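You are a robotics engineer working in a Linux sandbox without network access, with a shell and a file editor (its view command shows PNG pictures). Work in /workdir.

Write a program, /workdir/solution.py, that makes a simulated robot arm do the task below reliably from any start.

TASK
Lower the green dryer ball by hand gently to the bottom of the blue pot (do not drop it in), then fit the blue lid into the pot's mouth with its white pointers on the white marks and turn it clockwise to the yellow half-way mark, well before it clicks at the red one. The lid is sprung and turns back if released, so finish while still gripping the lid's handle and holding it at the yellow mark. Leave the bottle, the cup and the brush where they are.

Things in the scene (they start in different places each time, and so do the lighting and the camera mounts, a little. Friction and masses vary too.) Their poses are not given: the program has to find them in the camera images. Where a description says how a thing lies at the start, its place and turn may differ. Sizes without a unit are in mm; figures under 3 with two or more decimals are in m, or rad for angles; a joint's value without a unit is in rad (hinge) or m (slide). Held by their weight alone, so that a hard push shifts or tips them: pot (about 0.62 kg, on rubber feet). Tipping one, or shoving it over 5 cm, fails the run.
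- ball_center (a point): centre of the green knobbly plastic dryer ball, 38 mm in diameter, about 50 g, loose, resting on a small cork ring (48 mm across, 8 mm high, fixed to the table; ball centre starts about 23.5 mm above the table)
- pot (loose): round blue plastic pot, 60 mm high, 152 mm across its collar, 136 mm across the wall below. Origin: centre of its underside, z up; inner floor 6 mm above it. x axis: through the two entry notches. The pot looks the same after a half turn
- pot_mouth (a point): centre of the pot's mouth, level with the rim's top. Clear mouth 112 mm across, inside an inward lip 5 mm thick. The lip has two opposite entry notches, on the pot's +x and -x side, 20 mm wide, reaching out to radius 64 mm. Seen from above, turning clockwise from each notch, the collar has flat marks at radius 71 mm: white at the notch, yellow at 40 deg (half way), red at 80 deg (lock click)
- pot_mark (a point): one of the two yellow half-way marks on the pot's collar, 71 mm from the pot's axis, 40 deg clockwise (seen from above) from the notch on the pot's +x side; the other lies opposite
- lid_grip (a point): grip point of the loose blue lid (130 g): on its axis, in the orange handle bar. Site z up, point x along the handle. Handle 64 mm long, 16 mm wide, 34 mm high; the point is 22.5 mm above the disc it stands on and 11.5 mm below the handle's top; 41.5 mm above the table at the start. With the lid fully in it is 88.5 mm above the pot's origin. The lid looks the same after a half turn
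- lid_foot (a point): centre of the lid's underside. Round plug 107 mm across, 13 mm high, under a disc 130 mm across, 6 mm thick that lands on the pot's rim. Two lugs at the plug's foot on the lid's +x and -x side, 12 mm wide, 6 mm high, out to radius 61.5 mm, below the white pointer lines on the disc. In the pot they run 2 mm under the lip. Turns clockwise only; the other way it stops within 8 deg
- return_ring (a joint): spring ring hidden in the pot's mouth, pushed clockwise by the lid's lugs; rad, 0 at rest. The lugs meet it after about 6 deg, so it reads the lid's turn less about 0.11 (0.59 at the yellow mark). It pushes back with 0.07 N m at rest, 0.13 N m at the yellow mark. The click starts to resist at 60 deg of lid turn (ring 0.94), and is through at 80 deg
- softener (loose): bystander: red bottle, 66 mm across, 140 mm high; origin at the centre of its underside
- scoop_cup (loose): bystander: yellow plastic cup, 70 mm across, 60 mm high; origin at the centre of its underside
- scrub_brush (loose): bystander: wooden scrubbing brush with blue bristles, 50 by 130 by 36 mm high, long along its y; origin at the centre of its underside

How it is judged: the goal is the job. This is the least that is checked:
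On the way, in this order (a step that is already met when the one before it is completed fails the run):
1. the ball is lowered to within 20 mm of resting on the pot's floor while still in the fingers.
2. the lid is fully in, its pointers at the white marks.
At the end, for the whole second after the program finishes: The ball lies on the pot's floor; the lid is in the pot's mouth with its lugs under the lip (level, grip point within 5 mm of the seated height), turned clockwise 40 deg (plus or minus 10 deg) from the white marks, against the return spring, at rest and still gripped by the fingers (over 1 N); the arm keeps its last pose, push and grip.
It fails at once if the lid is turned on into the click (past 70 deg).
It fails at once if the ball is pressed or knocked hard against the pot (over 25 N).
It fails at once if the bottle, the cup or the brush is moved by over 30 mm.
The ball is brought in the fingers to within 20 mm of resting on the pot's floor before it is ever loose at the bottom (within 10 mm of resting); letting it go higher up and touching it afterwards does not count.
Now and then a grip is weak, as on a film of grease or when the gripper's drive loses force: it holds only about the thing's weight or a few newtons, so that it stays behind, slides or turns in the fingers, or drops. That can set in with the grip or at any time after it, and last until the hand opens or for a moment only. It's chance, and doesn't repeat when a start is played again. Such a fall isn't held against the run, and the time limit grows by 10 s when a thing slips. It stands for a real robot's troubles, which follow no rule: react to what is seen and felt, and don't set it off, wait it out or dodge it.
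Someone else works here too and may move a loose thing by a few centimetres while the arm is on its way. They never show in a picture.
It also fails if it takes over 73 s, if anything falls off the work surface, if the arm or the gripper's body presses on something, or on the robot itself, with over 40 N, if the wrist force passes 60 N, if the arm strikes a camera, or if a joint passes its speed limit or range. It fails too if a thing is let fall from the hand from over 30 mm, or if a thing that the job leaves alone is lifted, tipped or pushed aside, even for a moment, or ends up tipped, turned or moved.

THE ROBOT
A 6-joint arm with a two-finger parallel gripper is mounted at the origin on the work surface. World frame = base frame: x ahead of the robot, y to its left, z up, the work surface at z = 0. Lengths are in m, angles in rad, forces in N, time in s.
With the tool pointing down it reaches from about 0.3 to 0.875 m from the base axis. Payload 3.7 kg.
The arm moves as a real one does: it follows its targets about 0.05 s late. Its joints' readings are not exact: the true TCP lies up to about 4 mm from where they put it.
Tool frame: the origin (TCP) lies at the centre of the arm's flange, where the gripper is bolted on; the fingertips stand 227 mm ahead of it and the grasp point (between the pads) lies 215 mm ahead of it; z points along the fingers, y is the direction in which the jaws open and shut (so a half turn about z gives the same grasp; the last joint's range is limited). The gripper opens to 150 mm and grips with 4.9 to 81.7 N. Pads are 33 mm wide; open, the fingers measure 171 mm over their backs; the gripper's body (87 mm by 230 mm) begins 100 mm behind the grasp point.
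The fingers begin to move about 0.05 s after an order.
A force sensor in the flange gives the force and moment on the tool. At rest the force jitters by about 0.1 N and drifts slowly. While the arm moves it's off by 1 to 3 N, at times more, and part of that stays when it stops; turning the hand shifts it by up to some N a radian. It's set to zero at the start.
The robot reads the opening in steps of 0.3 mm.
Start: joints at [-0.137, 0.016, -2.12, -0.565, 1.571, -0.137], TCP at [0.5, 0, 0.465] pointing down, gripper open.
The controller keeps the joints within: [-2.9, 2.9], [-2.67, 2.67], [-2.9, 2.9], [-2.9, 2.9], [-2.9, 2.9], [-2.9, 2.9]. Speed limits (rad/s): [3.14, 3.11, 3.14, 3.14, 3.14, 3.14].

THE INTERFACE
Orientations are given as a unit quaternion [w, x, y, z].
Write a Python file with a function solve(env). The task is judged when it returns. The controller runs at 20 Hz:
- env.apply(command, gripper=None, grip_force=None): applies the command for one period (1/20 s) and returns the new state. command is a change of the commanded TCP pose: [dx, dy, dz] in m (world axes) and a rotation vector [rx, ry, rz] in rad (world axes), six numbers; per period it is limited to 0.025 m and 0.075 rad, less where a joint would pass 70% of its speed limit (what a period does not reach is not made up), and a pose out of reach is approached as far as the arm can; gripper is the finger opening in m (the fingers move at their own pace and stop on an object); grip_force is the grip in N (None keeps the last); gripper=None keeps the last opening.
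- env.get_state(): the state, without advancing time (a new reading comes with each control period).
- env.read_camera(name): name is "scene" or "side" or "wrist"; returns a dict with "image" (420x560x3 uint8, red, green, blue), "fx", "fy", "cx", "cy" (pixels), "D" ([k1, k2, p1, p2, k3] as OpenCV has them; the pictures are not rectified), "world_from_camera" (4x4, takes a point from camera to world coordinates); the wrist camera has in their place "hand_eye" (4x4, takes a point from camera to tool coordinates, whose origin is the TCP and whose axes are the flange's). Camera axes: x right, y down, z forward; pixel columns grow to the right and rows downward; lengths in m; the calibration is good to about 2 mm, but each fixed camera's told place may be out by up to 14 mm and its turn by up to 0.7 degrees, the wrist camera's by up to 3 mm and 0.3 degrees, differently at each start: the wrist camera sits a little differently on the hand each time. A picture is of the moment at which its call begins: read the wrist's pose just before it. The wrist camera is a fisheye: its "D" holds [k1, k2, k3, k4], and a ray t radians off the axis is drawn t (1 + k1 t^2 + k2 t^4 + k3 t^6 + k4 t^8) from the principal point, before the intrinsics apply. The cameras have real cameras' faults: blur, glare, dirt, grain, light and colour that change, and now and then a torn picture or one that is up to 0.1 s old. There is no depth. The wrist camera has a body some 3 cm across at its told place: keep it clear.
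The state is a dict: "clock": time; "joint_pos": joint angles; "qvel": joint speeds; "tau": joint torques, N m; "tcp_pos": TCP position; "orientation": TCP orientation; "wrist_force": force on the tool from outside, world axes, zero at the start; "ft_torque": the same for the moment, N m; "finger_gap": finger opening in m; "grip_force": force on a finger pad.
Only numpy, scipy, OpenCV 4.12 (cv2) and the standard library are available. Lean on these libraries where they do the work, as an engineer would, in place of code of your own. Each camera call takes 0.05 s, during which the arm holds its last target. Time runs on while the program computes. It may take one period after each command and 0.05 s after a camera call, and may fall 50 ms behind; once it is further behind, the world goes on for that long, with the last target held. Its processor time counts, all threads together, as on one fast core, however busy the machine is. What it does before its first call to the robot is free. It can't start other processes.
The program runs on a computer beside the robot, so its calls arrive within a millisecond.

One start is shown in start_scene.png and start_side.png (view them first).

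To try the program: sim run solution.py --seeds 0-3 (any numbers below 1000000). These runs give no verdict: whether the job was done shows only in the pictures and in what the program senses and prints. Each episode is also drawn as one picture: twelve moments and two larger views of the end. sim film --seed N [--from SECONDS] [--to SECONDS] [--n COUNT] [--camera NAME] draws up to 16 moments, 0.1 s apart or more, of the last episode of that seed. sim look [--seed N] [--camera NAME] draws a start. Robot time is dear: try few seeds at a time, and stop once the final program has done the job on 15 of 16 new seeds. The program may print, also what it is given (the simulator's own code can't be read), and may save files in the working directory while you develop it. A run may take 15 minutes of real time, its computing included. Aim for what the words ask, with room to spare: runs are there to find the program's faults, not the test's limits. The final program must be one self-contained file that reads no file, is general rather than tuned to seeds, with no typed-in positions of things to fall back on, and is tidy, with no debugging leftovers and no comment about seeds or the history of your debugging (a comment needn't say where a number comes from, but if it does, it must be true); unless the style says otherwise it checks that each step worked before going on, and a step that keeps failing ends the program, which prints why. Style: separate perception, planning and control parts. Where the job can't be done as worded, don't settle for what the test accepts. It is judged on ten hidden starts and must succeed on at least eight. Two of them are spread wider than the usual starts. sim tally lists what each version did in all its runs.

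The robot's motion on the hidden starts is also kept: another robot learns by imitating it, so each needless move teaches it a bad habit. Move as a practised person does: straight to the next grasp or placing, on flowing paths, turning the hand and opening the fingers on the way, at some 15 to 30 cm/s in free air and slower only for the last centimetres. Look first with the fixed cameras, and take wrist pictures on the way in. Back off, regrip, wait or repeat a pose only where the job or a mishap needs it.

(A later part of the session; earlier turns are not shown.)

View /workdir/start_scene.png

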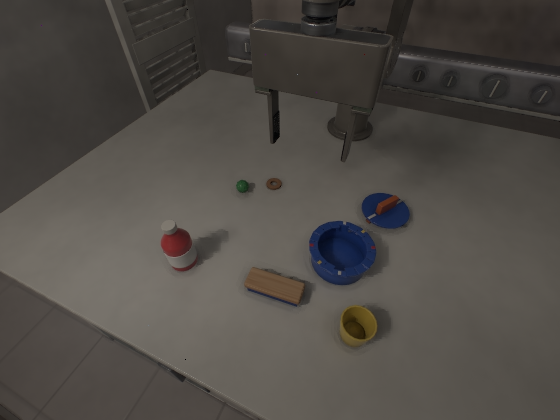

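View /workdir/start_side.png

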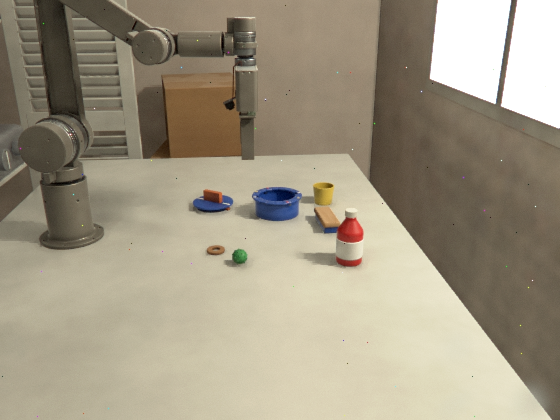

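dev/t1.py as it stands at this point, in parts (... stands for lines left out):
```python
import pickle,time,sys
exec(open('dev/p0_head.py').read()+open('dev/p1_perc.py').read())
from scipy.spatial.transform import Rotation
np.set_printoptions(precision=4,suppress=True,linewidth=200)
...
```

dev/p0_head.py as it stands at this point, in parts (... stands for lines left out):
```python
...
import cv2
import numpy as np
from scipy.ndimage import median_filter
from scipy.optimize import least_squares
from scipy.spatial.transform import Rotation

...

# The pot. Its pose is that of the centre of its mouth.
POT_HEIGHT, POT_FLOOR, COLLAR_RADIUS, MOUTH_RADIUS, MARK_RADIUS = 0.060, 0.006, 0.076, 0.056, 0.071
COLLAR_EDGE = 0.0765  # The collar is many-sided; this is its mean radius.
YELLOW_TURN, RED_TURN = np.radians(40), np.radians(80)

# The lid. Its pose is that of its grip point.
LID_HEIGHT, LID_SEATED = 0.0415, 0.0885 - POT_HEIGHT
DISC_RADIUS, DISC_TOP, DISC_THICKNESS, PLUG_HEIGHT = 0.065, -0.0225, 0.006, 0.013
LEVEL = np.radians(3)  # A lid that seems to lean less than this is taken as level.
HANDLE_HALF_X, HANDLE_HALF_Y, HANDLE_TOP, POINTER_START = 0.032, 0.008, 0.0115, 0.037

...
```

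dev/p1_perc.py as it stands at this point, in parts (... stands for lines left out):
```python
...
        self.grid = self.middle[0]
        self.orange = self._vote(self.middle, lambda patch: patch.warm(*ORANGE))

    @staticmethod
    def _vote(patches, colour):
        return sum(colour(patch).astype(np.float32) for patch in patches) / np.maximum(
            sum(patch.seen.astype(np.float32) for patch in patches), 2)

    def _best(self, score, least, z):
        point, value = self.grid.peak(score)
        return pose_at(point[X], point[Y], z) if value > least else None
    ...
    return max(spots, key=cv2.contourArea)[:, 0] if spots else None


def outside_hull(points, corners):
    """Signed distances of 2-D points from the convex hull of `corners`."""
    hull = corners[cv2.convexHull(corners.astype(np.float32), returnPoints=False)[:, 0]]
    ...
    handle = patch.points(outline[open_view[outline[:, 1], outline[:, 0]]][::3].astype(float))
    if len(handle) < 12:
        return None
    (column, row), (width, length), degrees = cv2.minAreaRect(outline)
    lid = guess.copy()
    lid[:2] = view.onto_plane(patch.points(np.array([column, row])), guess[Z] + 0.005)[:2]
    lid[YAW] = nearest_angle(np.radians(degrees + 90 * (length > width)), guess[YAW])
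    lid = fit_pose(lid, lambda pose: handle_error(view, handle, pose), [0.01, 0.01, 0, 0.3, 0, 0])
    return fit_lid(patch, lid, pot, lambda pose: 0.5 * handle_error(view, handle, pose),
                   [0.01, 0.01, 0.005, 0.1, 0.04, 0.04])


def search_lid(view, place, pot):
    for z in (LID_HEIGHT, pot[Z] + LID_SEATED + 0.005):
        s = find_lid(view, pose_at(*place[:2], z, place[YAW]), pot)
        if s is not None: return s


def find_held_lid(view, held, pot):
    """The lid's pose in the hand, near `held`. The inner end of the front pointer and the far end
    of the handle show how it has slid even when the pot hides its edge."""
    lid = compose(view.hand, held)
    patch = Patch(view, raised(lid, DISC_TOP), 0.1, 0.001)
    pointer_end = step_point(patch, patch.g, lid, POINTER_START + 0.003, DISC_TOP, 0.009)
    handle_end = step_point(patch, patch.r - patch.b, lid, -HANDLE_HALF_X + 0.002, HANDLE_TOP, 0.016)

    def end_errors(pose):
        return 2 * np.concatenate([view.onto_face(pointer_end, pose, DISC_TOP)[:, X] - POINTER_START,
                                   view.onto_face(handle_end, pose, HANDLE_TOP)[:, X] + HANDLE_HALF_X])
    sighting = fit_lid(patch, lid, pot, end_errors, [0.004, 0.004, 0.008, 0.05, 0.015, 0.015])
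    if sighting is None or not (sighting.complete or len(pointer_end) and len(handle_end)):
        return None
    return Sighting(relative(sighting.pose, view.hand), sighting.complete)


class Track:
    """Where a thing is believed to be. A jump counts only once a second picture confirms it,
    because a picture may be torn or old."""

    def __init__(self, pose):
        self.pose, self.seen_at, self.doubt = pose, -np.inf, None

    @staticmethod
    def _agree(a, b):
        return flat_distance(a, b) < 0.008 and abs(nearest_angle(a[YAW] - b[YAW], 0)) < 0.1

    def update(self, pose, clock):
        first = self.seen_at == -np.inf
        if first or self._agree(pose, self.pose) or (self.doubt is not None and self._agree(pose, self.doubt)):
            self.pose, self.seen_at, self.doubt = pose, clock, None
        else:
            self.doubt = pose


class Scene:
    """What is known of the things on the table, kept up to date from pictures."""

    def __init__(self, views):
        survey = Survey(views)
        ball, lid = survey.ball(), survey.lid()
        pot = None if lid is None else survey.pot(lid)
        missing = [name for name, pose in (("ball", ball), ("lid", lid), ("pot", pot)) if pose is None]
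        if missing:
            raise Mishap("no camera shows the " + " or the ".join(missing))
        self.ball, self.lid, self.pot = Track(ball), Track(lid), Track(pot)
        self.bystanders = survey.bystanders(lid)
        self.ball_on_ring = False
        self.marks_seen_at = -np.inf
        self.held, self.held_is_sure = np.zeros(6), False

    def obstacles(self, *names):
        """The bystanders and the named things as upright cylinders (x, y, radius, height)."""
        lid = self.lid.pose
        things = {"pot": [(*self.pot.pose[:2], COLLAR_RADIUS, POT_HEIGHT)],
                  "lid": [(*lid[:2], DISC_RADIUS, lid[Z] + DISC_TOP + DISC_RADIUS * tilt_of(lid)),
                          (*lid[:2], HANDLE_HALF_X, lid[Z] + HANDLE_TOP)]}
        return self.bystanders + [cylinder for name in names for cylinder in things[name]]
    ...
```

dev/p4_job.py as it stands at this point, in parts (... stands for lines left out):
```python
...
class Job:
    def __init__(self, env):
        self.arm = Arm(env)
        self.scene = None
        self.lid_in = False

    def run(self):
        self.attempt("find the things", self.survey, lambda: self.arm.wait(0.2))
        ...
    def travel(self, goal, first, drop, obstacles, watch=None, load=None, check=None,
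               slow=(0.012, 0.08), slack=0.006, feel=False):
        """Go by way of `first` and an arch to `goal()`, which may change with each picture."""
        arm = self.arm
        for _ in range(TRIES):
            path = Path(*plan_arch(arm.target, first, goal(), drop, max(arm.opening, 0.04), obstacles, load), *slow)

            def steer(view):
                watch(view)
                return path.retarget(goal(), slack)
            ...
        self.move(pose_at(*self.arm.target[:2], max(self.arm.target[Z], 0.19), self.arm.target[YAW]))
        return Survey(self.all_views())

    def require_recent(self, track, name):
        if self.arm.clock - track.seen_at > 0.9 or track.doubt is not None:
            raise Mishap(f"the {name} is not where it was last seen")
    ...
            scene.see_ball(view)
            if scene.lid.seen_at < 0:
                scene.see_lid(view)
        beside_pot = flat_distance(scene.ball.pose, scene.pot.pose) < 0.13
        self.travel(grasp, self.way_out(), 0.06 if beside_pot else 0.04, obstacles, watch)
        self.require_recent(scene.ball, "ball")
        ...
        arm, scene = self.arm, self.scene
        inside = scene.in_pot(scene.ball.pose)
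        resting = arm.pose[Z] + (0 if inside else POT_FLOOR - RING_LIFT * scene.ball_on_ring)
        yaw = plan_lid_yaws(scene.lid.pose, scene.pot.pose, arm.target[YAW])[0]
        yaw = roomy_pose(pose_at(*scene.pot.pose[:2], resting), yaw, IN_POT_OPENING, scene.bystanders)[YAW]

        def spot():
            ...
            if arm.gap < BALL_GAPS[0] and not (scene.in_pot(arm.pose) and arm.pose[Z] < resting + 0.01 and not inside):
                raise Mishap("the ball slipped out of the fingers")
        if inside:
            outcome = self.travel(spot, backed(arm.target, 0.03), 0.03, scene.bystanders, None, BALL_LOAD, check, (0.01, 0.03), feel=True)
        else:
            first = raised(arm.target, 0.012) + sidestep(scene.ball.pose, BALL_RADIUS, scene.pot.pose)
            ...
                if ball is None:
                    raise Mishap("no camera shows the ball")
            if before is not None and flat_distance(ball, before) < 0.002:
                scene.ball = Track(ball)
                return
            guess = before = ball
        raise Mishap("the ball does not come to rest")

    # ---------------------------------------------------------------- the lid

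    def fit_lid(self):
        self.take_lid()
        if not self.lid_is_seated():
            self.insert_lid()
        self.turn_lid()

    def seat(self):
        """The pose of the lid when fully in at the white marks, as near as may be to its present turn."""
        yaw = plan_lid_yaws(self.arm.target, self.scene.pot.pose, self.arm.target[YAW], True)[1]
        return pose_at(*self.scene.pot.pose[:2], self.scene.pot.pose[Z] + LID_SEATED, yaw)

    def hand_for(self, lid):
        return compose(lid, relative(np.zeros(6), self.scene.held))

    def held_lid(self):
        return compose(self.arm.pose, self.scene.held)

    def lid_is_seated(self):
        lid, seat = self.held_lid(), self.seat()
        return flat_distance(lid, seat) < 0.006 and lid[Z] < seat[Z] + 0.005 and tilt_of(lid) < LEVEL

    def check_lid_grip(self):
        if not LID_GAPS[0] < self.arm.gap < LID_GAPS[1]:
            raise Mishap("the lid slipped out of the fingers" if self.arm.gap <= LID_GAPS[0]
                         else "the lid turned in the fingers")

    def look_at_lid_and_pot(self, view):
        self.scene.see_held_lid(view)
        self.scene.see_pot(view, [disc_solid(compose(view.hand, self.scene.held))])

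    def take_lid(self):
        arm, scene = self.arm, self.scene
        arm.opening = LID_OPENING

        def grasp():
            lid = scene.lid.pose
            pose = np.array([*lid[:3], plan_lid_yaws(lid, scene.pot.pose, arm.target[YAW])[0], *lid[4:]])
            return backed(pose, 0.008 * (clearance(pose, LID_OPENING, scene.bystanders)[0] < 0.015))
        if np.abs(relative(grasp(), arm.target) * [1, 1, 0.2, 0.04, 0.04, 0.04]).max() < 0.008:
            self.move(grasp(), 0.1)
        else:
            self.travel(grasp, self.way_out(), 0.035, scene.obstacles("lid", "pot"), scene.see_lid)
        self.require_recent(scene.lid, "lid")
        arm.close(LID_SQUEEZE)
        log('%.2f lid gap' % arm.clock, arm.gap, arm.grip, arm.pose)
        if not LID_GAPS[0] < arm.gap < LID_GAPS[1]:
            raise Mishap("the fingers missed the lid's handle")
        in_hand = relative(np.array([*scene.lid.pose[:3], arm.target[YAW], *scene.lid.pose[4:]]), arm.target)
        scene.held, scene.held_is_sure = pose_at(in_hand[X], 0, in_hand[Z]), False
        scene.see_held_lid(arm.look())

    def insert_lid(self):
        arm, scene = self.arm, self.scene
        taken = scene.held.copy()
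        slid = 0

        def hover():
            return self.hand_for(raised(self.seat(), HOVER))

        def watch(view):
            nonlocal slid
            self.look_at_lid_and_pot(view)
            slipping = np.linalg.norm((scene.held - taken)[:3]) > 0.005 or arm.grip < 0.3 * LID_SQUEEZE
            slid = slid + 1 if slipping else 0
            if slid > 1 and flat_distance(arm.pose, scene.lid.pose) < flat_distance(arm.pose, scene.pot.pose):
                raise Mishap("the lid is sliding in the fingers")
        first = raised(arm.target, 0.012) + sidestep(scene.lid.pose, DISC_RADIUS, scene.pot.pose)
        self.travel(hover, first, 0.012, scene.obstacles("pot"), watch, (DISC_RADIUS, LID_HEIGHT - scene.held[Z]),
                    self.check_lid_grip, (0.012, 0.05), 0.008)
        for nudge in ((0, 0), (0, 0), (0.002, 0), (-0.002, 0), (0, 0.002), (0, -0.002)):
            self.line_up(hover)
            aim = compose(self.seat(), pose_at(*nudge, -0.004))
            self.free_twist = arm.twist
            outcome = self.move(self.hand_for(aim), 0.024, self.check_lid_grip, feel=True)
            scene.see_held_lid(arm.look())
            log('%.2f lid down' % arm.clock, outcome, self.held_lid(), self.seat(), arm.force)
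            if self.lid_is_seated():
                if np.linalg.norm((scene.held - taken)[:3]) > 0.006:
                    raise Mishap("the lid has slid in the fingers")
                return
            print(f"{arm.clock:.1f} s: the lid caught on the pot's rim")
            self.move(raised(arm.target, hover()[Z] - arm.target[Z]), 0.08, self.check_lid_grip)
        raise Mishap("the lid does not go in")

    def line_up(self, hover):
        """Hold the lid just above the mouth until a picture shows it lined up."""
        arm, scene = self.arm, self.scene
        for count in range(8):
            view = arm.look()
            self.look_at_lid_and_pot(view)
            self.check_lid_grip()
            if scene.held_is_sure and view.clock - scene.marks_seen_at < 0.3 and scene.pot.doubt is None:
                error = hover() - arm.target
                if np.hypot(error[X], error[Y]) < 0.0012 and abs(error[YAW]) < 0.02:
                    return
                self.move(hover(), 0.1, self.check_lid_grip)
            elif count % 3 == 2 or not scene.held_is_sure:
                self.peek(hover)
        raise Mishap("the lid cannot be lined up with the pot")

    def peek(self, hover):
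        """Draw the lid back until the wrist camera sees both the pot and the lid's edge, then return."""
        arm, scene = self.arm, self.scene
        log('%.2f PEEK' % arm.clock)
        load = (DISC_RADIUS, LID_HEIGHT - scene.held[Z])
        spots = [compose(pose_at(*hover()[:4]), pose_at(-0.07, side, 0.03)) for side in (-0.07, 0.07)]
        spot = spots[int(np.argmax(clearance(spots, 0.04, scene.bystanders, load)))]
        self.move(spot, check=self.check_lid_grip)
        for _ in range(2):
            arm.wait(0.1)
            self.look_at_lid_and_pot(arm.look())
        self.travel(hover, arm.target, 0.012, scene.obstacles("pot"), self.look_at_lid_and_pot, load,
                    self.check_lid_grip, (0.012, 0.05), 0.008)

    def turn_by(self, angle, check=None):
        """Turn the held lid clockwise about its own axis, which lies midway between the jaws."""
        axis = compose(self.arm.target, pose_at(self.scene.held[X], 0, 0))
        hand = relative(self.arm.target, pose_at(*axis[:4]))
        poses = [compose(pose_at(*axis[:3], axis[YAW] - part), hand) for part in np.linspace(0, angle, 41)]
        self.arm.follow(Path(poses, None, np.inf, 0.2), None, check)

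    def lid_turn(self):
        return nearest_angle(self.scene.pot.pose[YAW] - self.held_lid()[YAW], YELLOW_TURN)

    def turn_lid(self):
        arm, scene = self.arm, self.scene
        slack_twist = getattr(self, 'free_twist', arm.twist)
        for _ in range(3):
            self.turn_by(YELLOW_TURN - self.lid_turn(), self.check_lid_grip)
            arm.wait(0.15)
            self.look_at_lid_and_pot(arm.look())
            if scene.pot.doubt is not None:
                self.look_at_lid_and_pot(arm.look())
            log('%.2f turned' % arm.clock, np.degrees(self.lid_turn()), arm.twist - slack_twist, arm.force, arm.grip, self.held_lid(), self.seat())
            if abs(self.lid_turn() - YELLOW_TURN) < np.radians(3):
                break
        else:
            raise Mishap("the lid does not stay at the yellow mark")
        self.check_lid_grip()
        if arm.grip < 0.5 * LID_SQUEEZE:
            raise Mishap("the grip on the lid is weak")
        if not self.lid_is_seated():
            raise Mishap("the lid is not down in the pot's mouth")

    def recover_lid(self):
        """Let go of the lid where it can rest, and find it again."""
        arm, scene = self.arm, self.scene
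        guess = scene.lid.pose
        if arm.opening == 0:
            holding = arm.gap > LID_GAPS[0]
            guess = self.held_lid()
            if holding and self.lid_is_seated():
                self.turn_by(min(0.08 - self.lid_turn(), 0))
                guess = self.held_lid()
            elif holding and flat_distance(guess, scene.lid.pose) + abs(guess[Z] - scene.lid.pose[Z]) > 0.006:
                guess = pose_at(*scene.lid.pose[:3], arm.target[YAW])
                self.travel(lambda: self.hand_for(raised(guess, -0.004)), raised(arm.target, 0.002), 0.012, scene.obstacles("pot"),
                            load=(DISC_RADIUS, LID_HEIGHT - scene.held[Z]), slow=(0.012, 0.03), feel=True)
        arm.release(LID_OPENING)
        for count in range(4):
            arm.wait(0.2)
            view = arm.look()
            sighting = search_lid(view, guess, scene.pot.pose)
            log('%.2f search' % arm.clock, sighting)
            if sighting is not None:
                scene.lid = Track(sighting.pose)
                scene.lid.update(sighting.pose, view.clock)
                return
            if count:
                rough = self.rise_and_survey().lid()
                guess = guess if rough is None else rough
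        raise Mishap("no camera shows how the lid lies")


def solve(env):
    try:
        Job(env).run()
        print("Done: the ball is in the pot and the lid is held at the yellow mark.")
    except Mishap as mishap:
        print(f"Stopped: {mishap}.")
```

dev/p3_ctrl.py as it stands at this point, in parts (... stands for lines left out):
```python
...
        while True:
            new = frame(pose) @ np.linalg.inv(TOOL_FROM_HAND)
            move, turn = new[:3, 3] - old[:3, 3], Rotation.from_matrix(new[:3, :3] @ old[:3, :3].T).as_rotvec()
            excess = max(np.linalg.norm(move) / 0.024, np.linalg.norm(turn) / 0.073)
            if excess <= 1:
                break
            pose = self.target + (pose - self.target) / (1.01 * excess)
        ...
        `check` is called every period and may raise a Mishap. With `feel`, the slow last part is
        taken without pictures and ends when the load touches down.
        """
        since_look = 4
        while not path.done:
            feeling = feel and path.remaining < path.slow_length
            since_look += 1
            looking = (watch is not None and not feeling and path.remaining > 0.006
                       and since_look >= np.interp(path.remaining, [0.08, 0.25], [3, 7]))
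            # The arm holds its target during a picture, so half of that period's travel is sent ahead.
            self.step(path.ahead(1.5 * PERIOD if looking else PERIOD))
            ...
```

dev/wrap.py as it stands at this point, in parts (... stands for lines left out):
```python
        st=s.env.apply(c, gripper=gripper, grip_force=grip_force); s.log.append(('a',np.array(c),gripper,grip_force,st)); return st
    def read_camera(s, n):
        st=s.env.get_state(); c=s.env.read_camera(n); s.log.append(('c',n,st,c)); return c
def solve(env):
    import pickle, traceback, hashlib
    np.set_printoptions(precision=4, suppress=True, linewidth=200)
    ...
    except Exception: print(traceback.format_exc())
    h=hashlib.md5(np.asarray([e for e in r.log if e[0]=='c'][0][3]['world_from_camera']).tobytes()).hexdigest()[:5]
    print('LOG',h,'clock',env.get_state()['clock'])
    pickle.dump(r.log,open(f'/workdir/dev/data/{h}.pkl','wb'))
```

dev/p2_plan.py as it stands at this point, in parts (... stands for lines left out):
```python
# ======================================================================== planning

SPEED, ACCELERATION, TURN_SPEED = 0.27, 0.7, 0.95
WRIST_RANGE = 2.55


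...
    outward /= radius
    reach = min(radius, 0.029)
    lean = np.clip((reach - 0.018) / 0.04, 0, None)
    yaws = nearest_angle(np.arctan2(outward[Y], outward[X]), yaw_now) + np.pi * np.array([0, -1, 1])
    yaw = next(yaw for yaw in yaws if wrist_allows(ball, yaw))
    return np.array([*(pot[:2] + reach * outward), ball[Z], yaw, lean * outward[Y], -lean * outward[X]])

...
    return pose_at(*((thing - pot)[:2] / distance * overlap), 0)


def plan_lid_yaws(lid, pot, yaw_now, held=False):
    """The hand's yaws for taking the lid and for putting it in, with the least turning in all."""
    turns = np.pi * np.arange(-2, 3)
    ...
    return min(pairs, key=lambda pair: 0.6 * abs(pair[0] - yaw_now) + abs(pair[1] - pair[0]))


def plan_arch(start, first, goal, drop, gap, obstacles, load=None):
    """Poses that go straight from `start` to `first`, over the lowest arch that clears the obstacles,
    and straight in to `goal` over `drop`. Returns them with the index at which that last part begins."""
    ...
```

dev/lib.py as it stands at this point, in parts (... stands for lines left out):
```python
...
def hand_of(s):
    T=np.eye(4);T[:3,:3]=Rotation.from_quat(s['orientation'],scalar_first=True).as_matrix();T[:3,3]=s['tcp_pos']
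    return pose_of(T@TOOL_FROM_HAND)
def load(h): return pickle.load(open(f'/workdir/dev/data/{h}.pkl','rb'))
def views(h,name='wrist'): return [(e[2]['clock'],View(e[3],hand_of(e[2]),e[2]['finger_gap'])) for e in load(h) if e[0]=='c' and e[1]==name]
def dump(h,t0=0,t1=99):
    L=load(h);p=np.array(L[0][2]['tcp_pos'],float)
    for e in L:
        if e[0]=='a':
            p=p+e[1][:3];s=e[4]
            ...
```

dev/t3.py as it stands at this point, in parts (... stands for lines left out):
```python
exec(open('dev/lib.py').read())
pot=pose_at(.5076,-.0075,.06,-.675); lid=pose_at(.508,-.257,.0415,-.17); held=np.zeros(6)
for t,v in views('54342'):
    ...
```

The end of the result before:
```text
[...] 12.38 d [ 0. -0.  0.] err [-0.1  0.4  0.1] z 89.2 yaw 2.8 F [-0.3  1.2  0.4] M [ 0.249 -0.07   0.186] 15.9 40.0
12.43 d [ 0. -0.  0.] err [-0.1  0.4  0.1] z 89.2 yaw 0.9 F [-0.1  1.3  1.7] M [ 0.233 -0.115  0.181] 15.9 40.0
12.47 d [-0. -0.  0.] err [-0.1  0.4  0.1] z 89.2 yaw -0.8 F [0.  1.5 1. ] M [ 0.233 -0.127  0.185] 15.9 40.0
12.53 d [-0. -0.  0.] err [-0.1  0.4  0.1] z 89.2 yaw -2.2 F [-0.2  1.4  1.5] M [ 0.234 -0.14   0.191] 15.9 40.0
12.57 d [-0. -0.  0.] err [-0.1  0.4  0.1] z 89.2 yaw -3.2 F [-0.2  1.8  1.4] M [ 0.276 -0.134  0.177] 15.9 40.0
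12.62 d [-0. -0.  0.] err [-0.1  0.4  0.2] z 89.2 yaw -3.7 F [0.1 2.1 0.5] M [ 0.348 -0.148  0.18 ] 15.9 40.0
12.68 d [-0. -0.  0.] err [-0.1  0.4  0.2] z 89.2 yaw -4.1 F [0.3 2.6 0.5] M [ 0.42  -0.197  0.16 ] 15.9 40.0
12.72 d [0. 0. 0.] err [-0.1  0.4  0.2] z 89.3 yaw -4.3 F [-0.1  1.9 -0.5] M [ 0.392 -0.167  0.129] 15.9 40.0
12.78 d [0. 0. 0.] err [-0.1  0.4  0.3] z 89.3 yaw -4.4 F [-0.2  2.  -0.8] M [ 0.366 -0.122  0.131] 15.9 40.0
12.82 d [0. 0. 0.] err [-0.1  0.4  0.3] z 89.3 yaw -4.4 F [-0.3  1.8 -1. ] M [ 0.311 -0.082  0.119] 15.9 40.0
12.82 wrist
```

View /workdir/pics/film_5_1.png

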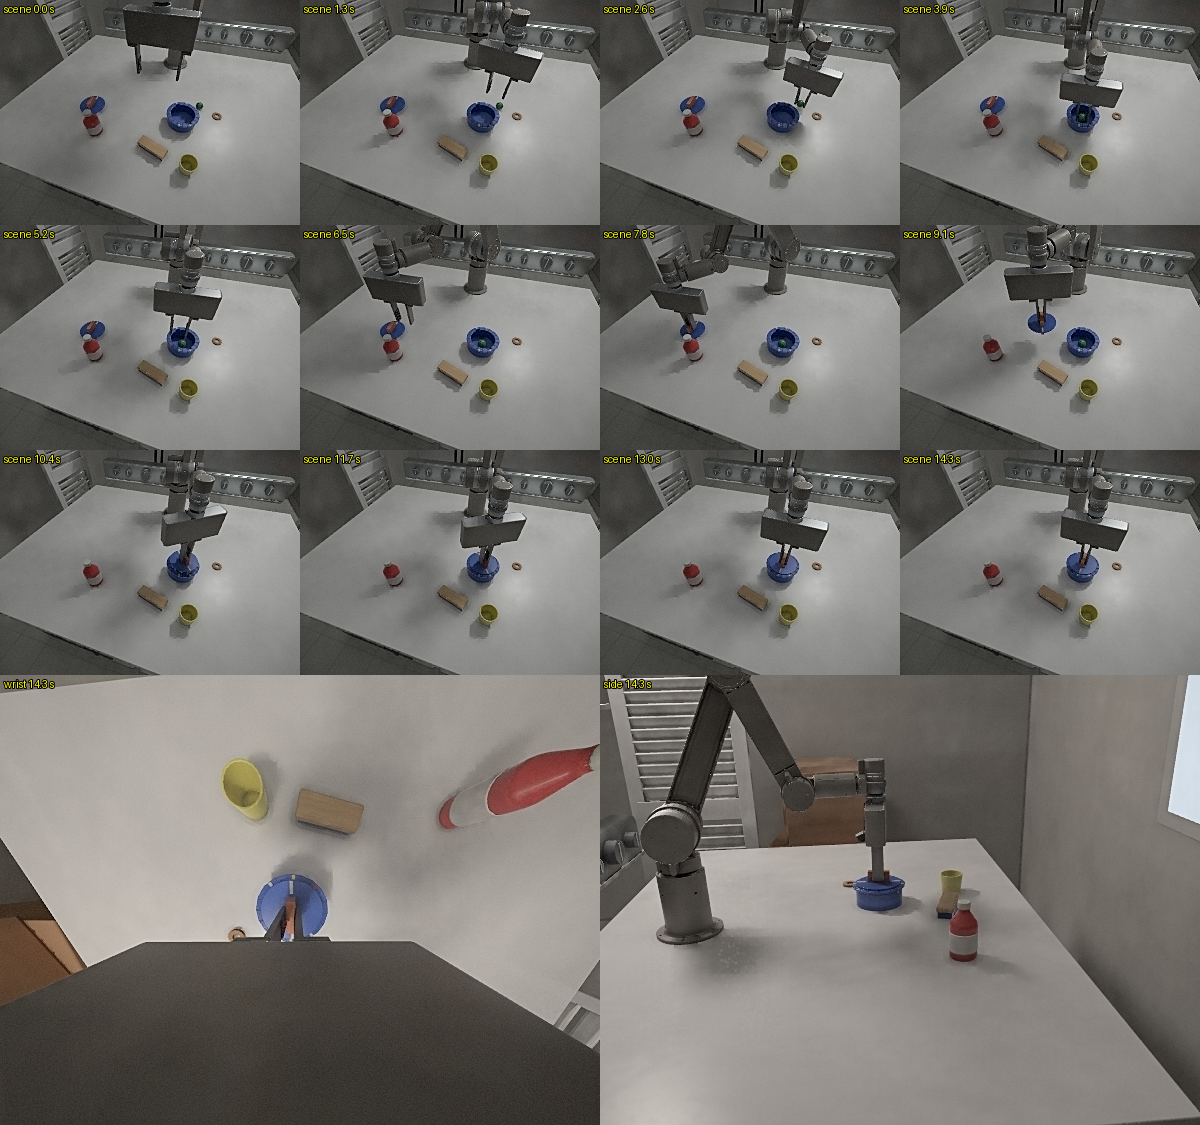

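View /workdir/pics/part_0_2.png

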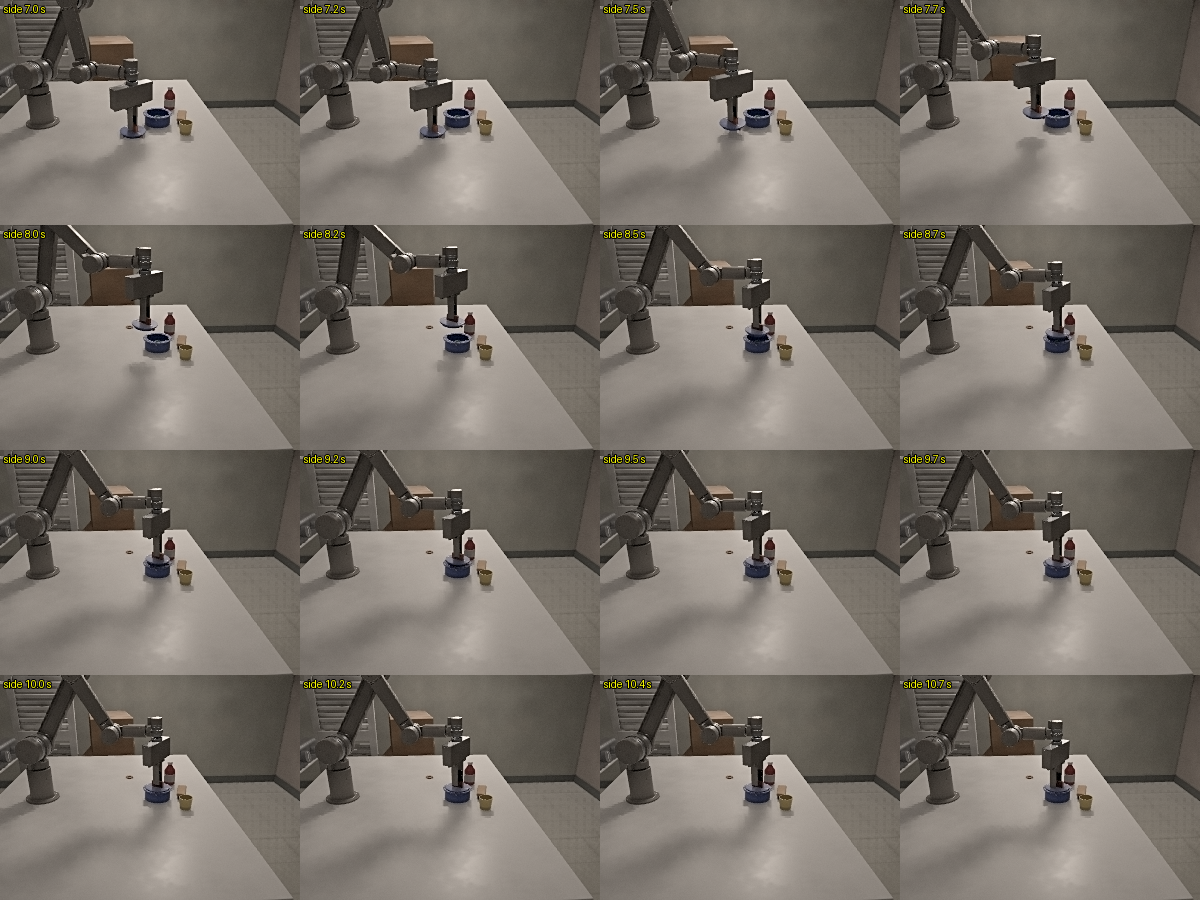

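```bash
cd /workdir; python3 - <<'E'
def sub(f,pairs):
    p=open(f).read()
    for a,b in pairs:
        assert a in p,(f,a)
        p=p.replace(a,b)
    open(f,'w').write(p)
def between(f,a,b,new):
    p=open(f).read(); i=p.index(a); j=p.index(b,i) if b else len(p)
    open(f,'w').write(p[:i]+new+p[j:])
sub('dev/p0_head.py',[("COLLAR_EDGE = 0.0765  # The collar is many-sided; this is its mean radius.","COLLAR_EDGE = 0.0772  # The collar is many-sided; this is the mean radius of its outline in pictures."),
 ("np.radians(3)  #","np.radians(2)  #"),("import least_squares","import differential_evolution, least_squares")])
between('dev/p1_perc.py','def search_lid(','def find_held_lid(','''def search_lid(view, place, pot):
    """The pose of a lid that has fallen near `place` and may lie at any height and slant: the one
    that best explains the colours under points on and beside its handle, pointers and edge."""
    patch = Patch(view, (place[X], place[Y], POT_HEIGHT), 0.18, 0.001)
    outline = handle_outline(patch)
    if outline is None:
        return None
    spot, yaw = handle_spot(patch, outline)

    def soft(layer, typical):
        return cv2.GaussianBlur(np.clip(layer / np.median(layer[typical]), 0, 1), (0, 0), 0.8)
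    bar = cv2.fillPoly(np.zeros(patch.seen.shape, np.uint8), [outline], 1) > 0
    blue = soft((patch.b - np.maximum(patch.r, patch.g)) / patch.total, patch.blue())
    orange = soft((patch.r - patch.b) / patch.total, bar)
    on_pot, unknown = patch.cover([pot_solid(pot)]), 0.75
    signs, angles = np.array([1, -1]), np.radians(np.outer([1, -1], np.arange(15, 170, 10)).ravel())
    lines = np.outer(signs, np.linspace(0.0385, 0.0625, 7)).ravel()
    round_bar = np.vstack([box(signs * 0.034, (-0.005, 0, 0.005), [0]), box(np.linspace(-0.028, 0.028, 5), signs * 0.01, [0])])
    # Each probe: points, what should show there, and for points beside an edge the heights of that
    # edge's top and foot, because the foot bounds the side that faces the camera.
    probes = [
        (box((-0.0305, -0.029, -0.015, 0, 0.015, 0.029, 0.0305), (-0.006, 0, 0.006), [HANDLE_TOP]), orange, None),
        (round_bar, 1 - orange, (HANDLE_TOP, DISC_TOP)),
        (box(lines, signs * 0.0015, [DISC_TOP]), 1 - blue, None),
        (np.vstack([box(lines, signs * 0.0055, [DISC_TOP]), box(signs * 0.0345, np.linspace(-0.002, 0.002, 4), [DISC_TOP])]),
         blue + orange, None),
        (box(signs * 0.066, [0], [DISC_TOP]), np.where(on_pot, unknown + (blue - unknown) / 4, unknown), None),
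        (circle(DISC_RADIUS - 0.002, DISC_TOP, angles), blue + orange, None),
        (circle(DISC_RADIUS + 0.002, 0, angles), np.where(on_pot, unknown, 1 - blue), (DISC_TOP, DISC_TOP - DISC_THICKNESS))]
    probes = [(points, np.where(patch.seen, np.minimum(layer, 1), unknown).astype(np.float32), heights)
              for points, layer, heights in probes]

    def frames(trials):
        dx, dy, top, turn, tilt_x, tilt_y = trials
        zero = np.zeros_like(dx)
        turns = (Rotation.from_rotvec(np.column_stack([tilt_x, tilt_y, zero]))
                 * Rotation.from_rotvec(np.column_stack([zero, zero, yaw + turn]))).as_matrix()
        tops = view.onto_plane(spot + np.column_stack([dx, dy, zero]), top[:, None])
        return turns, tops - HANDLE_TOP * turns[:, :, Z]

    def cost(trials):
        turns, origins = frames(trials)
        eyes = np.einsum("nji,nj->ni", turns, view.eye - origins)
        total = 0
        for points, layer, heights in probes:
            placed = np.repeat(points[None], len(origins), 0)
            if heights:
                normals = points if points is not round_bar else points * (np.abs(points) > [0.033, 0.009, 1])
                facing = eyes @ normals.T > (points * normals).sum(1)
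                placed[..., Z] = np.where(facing, heights[1], heights[0])
            total -= patch.sample(layer, placed @ turns.transpose(0, 2, 1) + origins[:, None]).mean(1)
        return total / len(probes)
    bounds = [(-0.02, 0.02), (-0.02, 0.02), (0.04, 0.135), (-0.5, 0.5), (-0.9, 0.9), (-0.9, 0.9)]
    best = differential_evolution(cost, bounds, strategy="randtobest1bin", popsize=25, maxiter=120, tol=1e-3, recombination=0.9,
                                  polish=False, vectorized=True, updating="deferred", rng=0)
    global DBG; DBG=(best.fun,best.nit)
    if best.fun > -0.78:
        return None
    turns, origins = frames(best.x[:, None])
    return pose_of(np.block([[turns[0], origins.T], [np.zeros(3), 1]]), yaw)


''')
sub('dev/p1_perc.py',[('''    (column, row), (width, length), degrees = cv2.minAreaRect(outline)
    lid = guess.copy()
    lid[:2] = view.onto_plane(patch.points(np.array([column, row])), guess[Z] + 0.005)[:2]
    lid[YAW] = nearest_angle(np.radians(degrees + 90 * (length > width)), guess[YAW])
''','''    spot, yaw = handle_spot(patch, outline)
    lid = pose_at(*view.onto_plane(spot, guess[Z] + 0.005)[:2], guess[Z], nearest_angle(yaw, guess[YAW]))
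'''),('def outside_hull(','''def handle_spot(patch, outline):
    """The middle of the handle's outline, on the patch's plane, and the direction of its length."""
    centre, (width, length), degrees = cv2.minAreaRect(outline)
    return patch.points(np.array(centre)), np.radians(degrees + 90 * (length > width))


def outside_hull('''),
('''        if sighting is not None:
            lid = sighting.pose
            on_table = abs(lid[Z] - LID_HEIGHT) < 0.022 and self.lid.pose[Z] == LID_HEIGHT
            self.lid.update(pose_at(*lid[:2], LID_HEIGHT, lid[YAW]) if on_table else lid, view.clock)
''','''        if sighting is not None:
            self.lid.update(pose_at(*sighting.pose[:2], LID_HEIGHT, sighting.pose[YAW]), view.clock)
'''),
('''    def __init__(self, pose):
        self.pose, self.seen_at, self.doubt = pose, -np.inf, None''','''    def __init__(self, pose, seen_at=-np.inf):
        self.pose, self.seen_at, self.doubt = pose, seen_at, None'''),
('''        self.ball_on_ring = False
''','''        self.ball_on_ring, self.lid_on_table = False, True
''')])
sub('dev/p3_ctrl.py',[("since_look = 4\n","since_look = 1\n"),("[0.08, 0.25], [3, 7]","[0.08, 0.25], [3, 6]"),
("            excess = max(np.linalg.norm(move) / 0.024, np.linalg.norm(turn) / 0.073)\n",
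"""            swing = np.linalg.norm(move[:2]) / np.linalg.norm(new[:2, 3])
            excess = max(np.linalg.norm(move) / 0.024, np.linalg.norm(turn) / 0.073, (swing + abs(turn[Z])) / 0.105)
""")])
sub('dev/p4_job.py',[("        self.lid_in = False\n",""),
('''        arm = self.arm
        for _ in range(TRIES):
            path =''','''        arm = self.arm
        if flat_distance(first, goal()) < slack and first[Z] == arm.target[Z]:
            drop = np.clip(first[Z] - goal()[Z], 0.001, drop)
        for _ in range(TRIES):
            path ='''),
('''        beside_pot = flat''','''        self.require_in_reach(scene.ball.pose, "ball")
        beside_pot = flat'''),
('''    def require_recent(''','''    @staticmethod
    def require_in_reach(pose, name):
        if not REACH[0] < np.hypot(pose[X], pose[Y]) < REACH[1]:
            raise Mishap(f"the {name} is out of reach")

    def require_recent('''),
("HOVER =","REACH = (0.27, 0.875)\nHOVER ="),
('''        yaw = plan_lid_yaws(scene.lid.pose, scene.pot.pose, arm.target[YAW])[0]
''','''        yaw = arm.target[YAW] if inside else plan_lid_yaws(scene.lid.pose, scene.pot.pose, arm.target[YAW])[0]
'''),
('''            outcome = self.travel(spot, backed(arm.target, 0.03), 0.03,''','''            outcome = self.travel(spot, raised((arm.target + spot()) / 2, 0.01), 0.03,'''),
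("scene.ball = Track(ball)\n                return","scene.ball, scene.ball_on_ring = Track(ball, arm.clock), on_cork_ring(view, ball)\n                return"),
])
between('dev/p4_job.py','    def fit_lid(self):','def solve(env)','''    def fit_lid(self):
        self.take_lid()
        taken = self.scene.held.copy()
        if not self.lid_is_seated():
            self.carry_lid(taken)
        self.insert_lid(taken)
        self.turn_lid()

    def seat(self):
        """The pose of the lid when fully in at the white marks, turned least from the hand."""
        pot = self.scene.pot.pose
        return pose_at(*pot[:2], pot[Z] + LID_SEATED, plan_entry_yaw(pot, self.arm.target[YAW]))

    def hand_for(self, lid):
        return compose(lid, relative(np.zeros(6), self.scene.held))

    def hover(self):
        return self.hand_for(raised(self.seat(), HOVER))

    def held_lid(self):
        return compose(self.arm.pose, self.scene.held)

    def lid_load(self):
        return DISC_RADIUS, LID_HEIGHT - self.scene.held[Z]

    def lid_turn(self):
        return nearest_angle(self.scene.pot.pose[YAW] - self.held_lid()[YAW], YELLOW_TURN)

    def lid_is_seated(self):
        lid, seat = self.held_lid(), self.seat()
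        return flat_distance(lid, seat) < 0.006 and lid[Z] < seat[Z] + 0.0065

    def lid_has_slid(self, taken):
        change = self.scene.held - taken
        return np.linalg.norm(change[:3]) > 0.004 or tilt_of(change) > LEVEL

    def check_lid_grip(self):
        if self.arm.gap < LID_GAPS[0]:
            raise Mishap("the lid slipped out of the fingers")
        if self.arm.gap > LID_GAPS[1]:
            raise Mishap("the lid turned in the fingers")

    def see_lid_and_pot(self, view):
        self.scene.see_held_lid(view)
        self.scene.see_pot(view, [disc_solid(compose(view.hand, self.scene.held))])

    def take_lid(self):
        arm, scene = self.arm, self.scene
        arm.opening = LID_OPENING
        self.require_in_reach(scene.lid.pose, "lid")
        # The jaws centre the handle, so any sideways offset seen in the hand is the camera's own.
        camera_offset = np.clip(scene.held[Y], -0.004, 0.004)

        def grasp():
            pose = plan_lid_grasp(scene.lid.pose, scene.pot.pose, arm.target[YAW], LID_OPENING, scene.bystanders)
            return compose(pose, pose_at(0, -camera_offset, 0))
        obstacles = scene.obstacles("lid", "pot")
        if scene.lid_on_table:
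            self.travel(grasp, self.way_out(), 0.035, obstacles, scene.see_lid)
            self.require_recent(scene.lid, "lid")
        elif self.travel(grasp, self.way_out(), 0.035, obstacles, slow=(0.035, 0.03), feel=True) == TOUCHED:
            self.move(backed(arm.target, 0.006), 0.08)
        arm.close(LID_SQUEEZE)
        log('%.2f lid gap' % arm.clock, arm.gap, arm.grip, arm.pose)
        lid = relative(scene.lid.pose, arm.target)
        scene.held, scene.held_is_sure = np.array([lid[X], camera_offset, lid[Z], 0, 0, lid[5]]), False
        if not LID_GAPS[0] < arm.gap < LID_GAPS[1]:
            raise Mishap("the fingers missed the lid's handle")
        scene.see_held_lid(arm.look())

    def carry_lid(self, taken):
        """Bring the lid over the pot. A grip that gives way early is renewed where the lid lay."""
        arm, scene = self.arm, self.scene

        def watch(view):
            self.see_lid_and_pot(view)
            weak = self.lid_has_slid(taken) or arm.grip < 0.3 * LID_SQUEEZE
            if weak and scene.lid_on_table and flat_distance(arm.pose, scene.lid.pose) < 0.05:
                raise Mishap("the lid is sliding in the fingers")
        first = raised(arm.target, 0.015) + sidestep(scene.lid.pose, DISC_RADIUS, scene.pot.pose)
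        self.travel(self.hover, first, 0.012, scene.obstacles("pot"), watch, self.lid_load(),
                    self.check_lid_grip, (0.012, 0.05), 0.008)

    def insert_lid(self, taken):
        """Lower the lid until it lands. If that is on the lip, lift it and try again, then a little to each side."""
        arm, scene = self.arm, self.scene
        for nudge in ((0, 0), (0, 0), (0.002, 0), (-0.002, 0), (0, 0.002), (0, -0.002)):
            self.line_up()
            if self.lid_is_seated():
                aim = raised(arm.target, self.seat()[Z] - self.held_lid()[Z])
            else:
                aim = self.hand_for(compose(self.seat(), pose_at(*nudge, 0)))
            outcome = self.move(raised(aim, -0.005), 0.022, self.check_lid_grip, feel=True)
            scene.see_held_lid(arm.look())
            log('%.2f lid down' % arm.clock, outcome, self.held_lid(), self.seat(), arm.force)
            if self.lid_is_seated():
                if self.lid_has_slid(taken):
                    raise Mishap("the lid has slid in the fingers")
                return
            print(f"{arm.clock:.1f} s: the lid caught on the pot's lip")
            self.move(raised(arm.target, self.hover()[Z] - arm.target[Z]), 0.08, self.check_lid_grip)
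        raise Mishap("the lid does not go in")

    def line_up(self):
        """Hold the lid just above the mouth until a picture shows it lined up, or already in."""
        arm, scene = self.arm, self.scene
        for count in range(9):
            if self.lid_is_seated():
                return
            view = arm.look()
            self.see_lid_and_pot(view)
            self.check_lid_grip()
            if scene.held_is_sure and view.clock - scene.marks_seen_at < 0.3 and scene.pot.doubt is None:
                error = self.hover() - arm.target
                if np.hypot(error[X], error[Y]) < 0.0012 and abs(error[YAW]) < 0.02:
                    return
                if not self.lid_is_seated():
                    self.move(self.hover(), 0.1, self.check_lid_grip)
            elif count % 3 == 2 or not scene.held_is_sure:
                self.peek()
        raise Mishap("the lid cannot be lined up with the pot")

    def peek(self):
        """Draw the lid back until the wrist camera sees both the pot and the lid's edge, then return."""
        arm, scene = self.arm, self.scene
        log('%.2f PEEK' % arm.clock)
        spots = [compose(pose_at(*self.hover()[:4]), pose_at(-0.08, side, 0.03)) for side in (-0.09, 0.09)]
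        spot = spots[int(np.argmax(clearance(spots, 0.04, scene.bystanders, self.lid_load())))]
        self.travel(lambda: spot, raised(arm.target, 0.015), 0.001, scene.obstacles("pot"), None, self.lid_load(),
                    self.check_lid_grip)
        for _ in range(2):
            arm.wait(0.1)
            self.see_lid_and_pot(arm.look())
        self.travel(self.hover, arm.target, 0.012, scene.obstacles("pot"), self.see_lid_and_pot, self.lid_load(),
                    self.check_lid_grip, (0.012, 0.05), 0.008)

    def turn_by(self, angle, check=None):
        """Turn the held lid clockwise about its own axis, which lies midway between the jaws."""
        axis = compose(self.arm.target, pose_at(self.scene.held[X], 0, self.scene.held[Z]))
        hand = relative(self.arm.target, pose_at(*axis[:4]))
        poses = [compose(pose_at(*axis[:3], axis[YAW] - part), hand) for part in np.linspace(0, angle, 41)]
        self.arm.follow(Path(poses, None, np.inf, 0.2), None, check)

    def turn_lid(self):
        """Turn to the yellow mark, and make up for any turning of the pot on the table."""
        arm, scene = self.arm, self.scene
        twists = [arm.twist]

        def check():
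            twists.append(arm.twist)
            self.check_lid_grip()
        for _ in range(3):
            self.turn_by(YELLOW_TURN - self.lid_turn(), check)
            arm.wait(0.15)
            turned_at = arm.clock
            for _ in range(4):
                self.see_lid_and_pot(arm.look())
                if scene.marks_seen_at >= turned_at:
                    break
            miss = abs(self.lid_turn() - YELLOW_TURN)
            log('%.2f turned' % arm.clock, np.degrees(self.lid_turn()), arm.twist - twists[0], max(twists) - twists[0], arm.force, arm.grip, self.held_lid(), self.seat())
            if not np.radians(3) < miss < np.radians(25):
                break
        self.check_lid_grip()
        if miss > np.radians(6):
            raise Mishap("the lid does not turn to the yellow mark")
        if arm.grip < 0.5 * LID_SQUEEZE:
            raise Mishap("the grip on the lid is weak")
        if not self.lid_is_seated() or max(twists) - twists[0] < 0.035:
            raise Mishap("the lid's lugs are not against the spring")

    def recover_lid(self):
        """Let go of the lid where it can rest, and find it again."""
        arm, scene = self.arm, self.scene
        place = scene.lid.pose
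        if arm.opening == 0:
            place = self.held_lid()
            holding = arm.gap > LID_GAPS[0]
            if holding and self.lid_is_seated():
                if self.lid_turn() > 0.05:
                    self.turn_by(-self.lid_turn())
                arm.release(LID_OPENING)
                scene.lid, scene.lid_on_table = Track(self.seat(), arm.clock), False
                return
            if holding and np.linalg.norm((place - scene.lid.pose)[:3]) > 0.006:
                place = self.put_lid_back()
        arm.release(LID_OPENING)
        self.find_lid_again(place)

    def put_lid_back(self):
        arm, scene = self.arm, self.scene
        place = pose_at(*self.lid_home[:2], LID_HEIGHT, arm.target[YAW])
        first = raised(arm.target, 0.015 * (flat_distance(place, arm.target) > 0.05))
        self.travel(lambda: self.hand_for(raised(place, -0.004)), first, 0.015, scene.obstacles("pot"),
                    load=self.lid_load(), slow=(0.015, 0.03), feel=True)
        return place

    def find_lid_again(self, place):
        """Two pictures must agree on how the lid lies. If they do not, look from higher up."""
        arm, scene = self.arm, self.scene
        before = None
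        for count in range(8):
            arm.wait(0.15)
            view = arm.look()
            lid = search_lid(view, place, scene.pot.pose)
            log('%.2f search' % view.clock, lid, DBG)
            if lid is not None and before is not None and np.linalg.norm((lid - before)[:3]) < 0.005:
                scene.lid_on_table = lid[Z] < LID_HEIGHT + 0.008 and tilt_of(lid) < 0.12
                scene.lid = Track(pose_at(*lid[:2], LID_HEIGHT, lid[YAW]) if scene.lid_on_table else lid, arm.clock)
                return
            if lid is None and count:
                rough = self.rise_and_survey().lid()
                place = place if rough is None else rough
                above = compose(pose_at(*place[:2], arm.target[Z], arm.target[YAW]), pose_at(-0.04 - 0.005 * count, 0, 0))
                self.move(above)
            before = lid
        raise Mishap("no camera shows how the lid lies")


''')
sub('dev/p4_job.py',[("        scene.see_held_lid(arm.look())\n\n    def carry_lid","        if scene.lid_on_table:\n            self.lid_home = scene.lid.pose\n        scene.see_held_lid(arm.look())\n\n    def carry_lid"),
("        self.scene = None\n","        self.scene = None\n        self.lid_home = None\n"),
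("plan_lid_yaws(scene.lid.pose, scene.pot.pose, arm.target[YAW])[0]","plan_handle_yaw(scene.lid.pose, scene.pot.pose, arm.target[YAW])")])
between('dev/p2_plan.py','def plan_lid_yaws(','def plan_arch(','''def half_turns(yaw, near):
    return nearest_angle(yaw, near) + np.pi * np.array([0, -1, 1])


def plan_entry_yaw(pot, yaw_now):
    """The nearest yaw at which the lid goes in and the wrist can still make the turn."""
    yaws = [yaw for yaw in half_turns(pot[YAW], yaw_now) if wrist_allows(pot, yaw) and wrist_allows(pot, yaw - RED_TURN)]
    return min(yaws, key=lambda yaw: abs(yaw - yaw_now))


def plan_handle_yaw(lid, pot, yaw_now):
    """The yaw for taking the handle that needs the least turning until the lid is in."""
    yaws = [yaw for yaw in half_turns(lid[YAW], yaw_now) if wrist_allows(lid, yaw)]
    return min(yaws, key=lambda yaw: 0.6 * abs(yaw - yaw_now) + abs(plan_entry_yaw(pot, yaw) - yaw))


def plan_lid_grasp(lid, pot, yaw_now, gap, obstacles):
    """The grasp on the handle. It follows a leaning lid only part of the way, and sits higher
    where the gripper's body would come near a bystander."""
    tilt = lid[4:] * min(1, MOST_LEAN / max(tilt_of(lid), 1e-9))
    grasp = np.array([*lid[:3], plan_handle_yaw(lid, pot, yaw_now), *tilt])
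    return backed(grasp, 0.008 * (clearance(grasp, gap, obstacles)[0] < 0.015))


''')
sub('dev/p2_plan.py',[("WRIST_RANGE = 2.55","WRIST_RANGE, MOST_LEAN = 2.55, np.radians(28)"),
("    yaws = nearest_angle(np.arctan2(outward[Y], outward[X]), yaw_now) + np.pi * np.array([0, -1, 1])\n    yaw = next(yaw for yaw in yaws if","    yaw = next(yaw for yaw in half_turns(np.arctan2(outward[Y], outward[X]), yaw_now) if")])
E
cat > dev/wrap.py <<'E'

_solve = solve
_DROPS = globals().get('_DROPS', [])
_job = []
_init = Job.__init__
def _init2(self, env):
    _job.append(self); _init(self, env)
Job.__init__ = _init2
class _Rec:
    def __init__(s, env): s.env=env; s.log=[]; s.open_for=0; s.fake=None; s.armed=True
    def mask(s, st):
        if s.fake is not None:
            if s.open_for<=0 and st['finger_gap']<s.fake: s.fake=None
            else: st=dict(st,finger_gap=s.fake)
        return st
    def get_state(s): return s.mask(s.env.get_state())
    def apply(s, c, gripper=None, grip_force=None):
        j=_job[0]
        if gripper: s.armed=True; s.fake=None; s.open_for=0
        if _DROPS and s.armed and gripper==0 and j.arm.grip>4:
            kind,dist,zmin=_DROPS[0]
            if (kind=='ball')==(j.arm.gap>0.025) and flat_distance(j.arm.pose,j.scene.pot.pose)<dist and j.arm.pose[Z]>zmin:
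                _DROPS.pop(0); s.open_for=3; s.fake=j.arm.gap-0.0005; s.armed=False; print('%.2f FORCED DROP'%j.arm.clock,kind,j.arm.pose)
        if s.open_for>0: s.open_for-=1; gripper=s.fake+0.008
        st=s.env.apply(c, gripper=gripper, grip_force=grip_force); s.log.append(('a',np.array(c),gripper,grip_force,st)); return s.mask(st)
    def read_camera(s, n):
        st=s.env.get_state(); c=s.env.read_camera(n); s.log.append(('c',n,st,c))
        s.file.write(pickle.dumps(s.log[s.n:])) if s.start(c) else 0; s.n=len(s.log); s.file.flush(); return c
    def start(s,c):
        if not hasattr(s,'file'):
            h=hashlib.md5(np.asarray(c['world_from_camera']).tobytes()).hexdigest()[:5]; print('LOG',h)
            s.file=open(f'/workdir/dev/data/{h}.pkl','wb'); s.n=0
        return True
import pickle, traceback, hashlib
def solve(env):
    np.set_printoptions(precision=4, suppress=True, linewidth=200)
    r=_Rec(env)
    try: _solve(r)
    except Exception: print(traceback.format_exc())
    finally: r.file.write(pickle.dumps(r.log[r.n:])); r.file.close()
E
cat > dev/build.sh <<'E'
cd /workdir; cat dev/p0_head.py dev/p1_perc.py dev/p2_plan.py dev/p3_ctrl.py dev/p4_job.py > dev/full.py; (cat dev/full.py; echo "_DROPS=[$1]"; cat dev/wrap.py) > dev/run.py
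E
python3 - <<'E'
p=open('/workdir/dev/lib.py').read()
p=p.replace("def load(h): return pickle.load(open(f'/workdir/dev/data/{h}.pkl','rb'))","""def load(h):
    f=open(f'/workdir/dev/data/{h}.pkl','rb');L=[]
    while True:
        try: L+=pickle.load(f)
        except EOFError: return L""")
p=p.replace("e[2]['finger_gap'])) for","e[2]['finger_gap'],e[2]['clock'])) for")
open('/workdir/dev/lib.py','w').write(p)
E
sh dev/build.sh; cat > dev/t5.py <<'E'
exec(open('dev/lib.py').read())
for h,pot,ts in (('54342',pose_at(.507,-.006,.06),(5.7,7)),('6ac5d',pose_at(.5153,.1342,.06),(6.2,7))):
  for t,v in views(h):
    if ts[0]<t<ts[1] or t>10:
        t0=time.process_time(); s=search_lid(v,v.hand if t>6.2 else pose_at(.508,-.26,0),pot); print('%.2f'%t,s,v.hand,DBG,round(time.process_time()-t0,3))
E
python3 dev/t5.py
```

```text
5.72 [ 0.5073 -0.2506  0.0476  3.4629 -0.2323 -0.5822] [ 0.5055 -0.007   0.066  -0.177   0.0007  0.0068] (np.float64(-0.7897173762321472), 36) 0.088
6.03 None [ 0.5088 -0.0542  0.1153 -0.1735 -0.0008 -0.0065] (np.float64(-0.7773001790046692), 34) 0.082
6.33 [ 0.5058 -0.2543  0.0488  3.184  -0.1315 -0.6232] [ 0.5082 -0.1357  0.1212 -0.1807 -0.0008 -0.0043] (np.float64(-0.799199104309082), 40) 0.095
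6.62 [ 0.5081 -0.2572  0.0445  2.9637  0.0068 -0.0346] [ 0.5088 -0.2158  0.112  -0.184  -0.0004 -0.0031] (np.float64(-0.8126322627067566), 50) 0.114
6.92 None [ 0.5087 -0.2583  0.0664 -0.1759 -0.0003 -0.0018] (np.float64(-0.7745019793510437), 40) 0.092
10.07 [ 0.5127 -0.0069  0.0691  2.2933 -0.8501 -0.7161] [ 0.5075 -0.0064  0.0967 -0.6789 -0.0009 -0.0016] (np.float64(-0.8381732702255249), 75) 0.161
6.28 None [ 0.5471 -0.1813  0.114   0.0615  0.0001 -0.0033] (np.float64(-0.7549605965614319), 52) 0.122
6.58 [ 0.5574 -0.3369  0.039   3.3158 -0.0425 -0.4392] [ 0.5554 -0.2615  0.1066  0.0542 -0.0001 -0.0035] (np.float64(-0.7892534136772156), 49) 0.119
6.78 [ 0.5566 -0.3373  0.0365  3.2291  0.0964 -0.385 ] [ 0.5609 -0.3128  0.0956  0.0536 -0.0008 -0.0043] (np.float64(-0.7925130128860474), 37) 0.091
6.97 [ 0.5571 -0.3353  0.0385  0.033   0.0353 -0.3297] [ 0.563  -0.3371  0.07    0.0699 -0.0028 -0.0054] (np.float64(-0.842609703540802), 47) 0.112
10.28 None [0.5161 0.1339 0.1091 0.6223 0.0002 0.0001] (np.float64(-0.7378093004226685), 48) 0.117
11.32 None [ 0.5174  0.1345  0.0891  0.6213  0.0011 -0.0046] (np.float64(-0.7410850524902344), 38) 0.093
12.82 [ 0.5235  0.138   0.0557  2.9666 -0.1594 -0.8647] [ 0.5162  0.1342  0.0893 -0.0762  0.0001 -0.0008] (np.float64(-0.8333145380020142), 54) 0.132
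```

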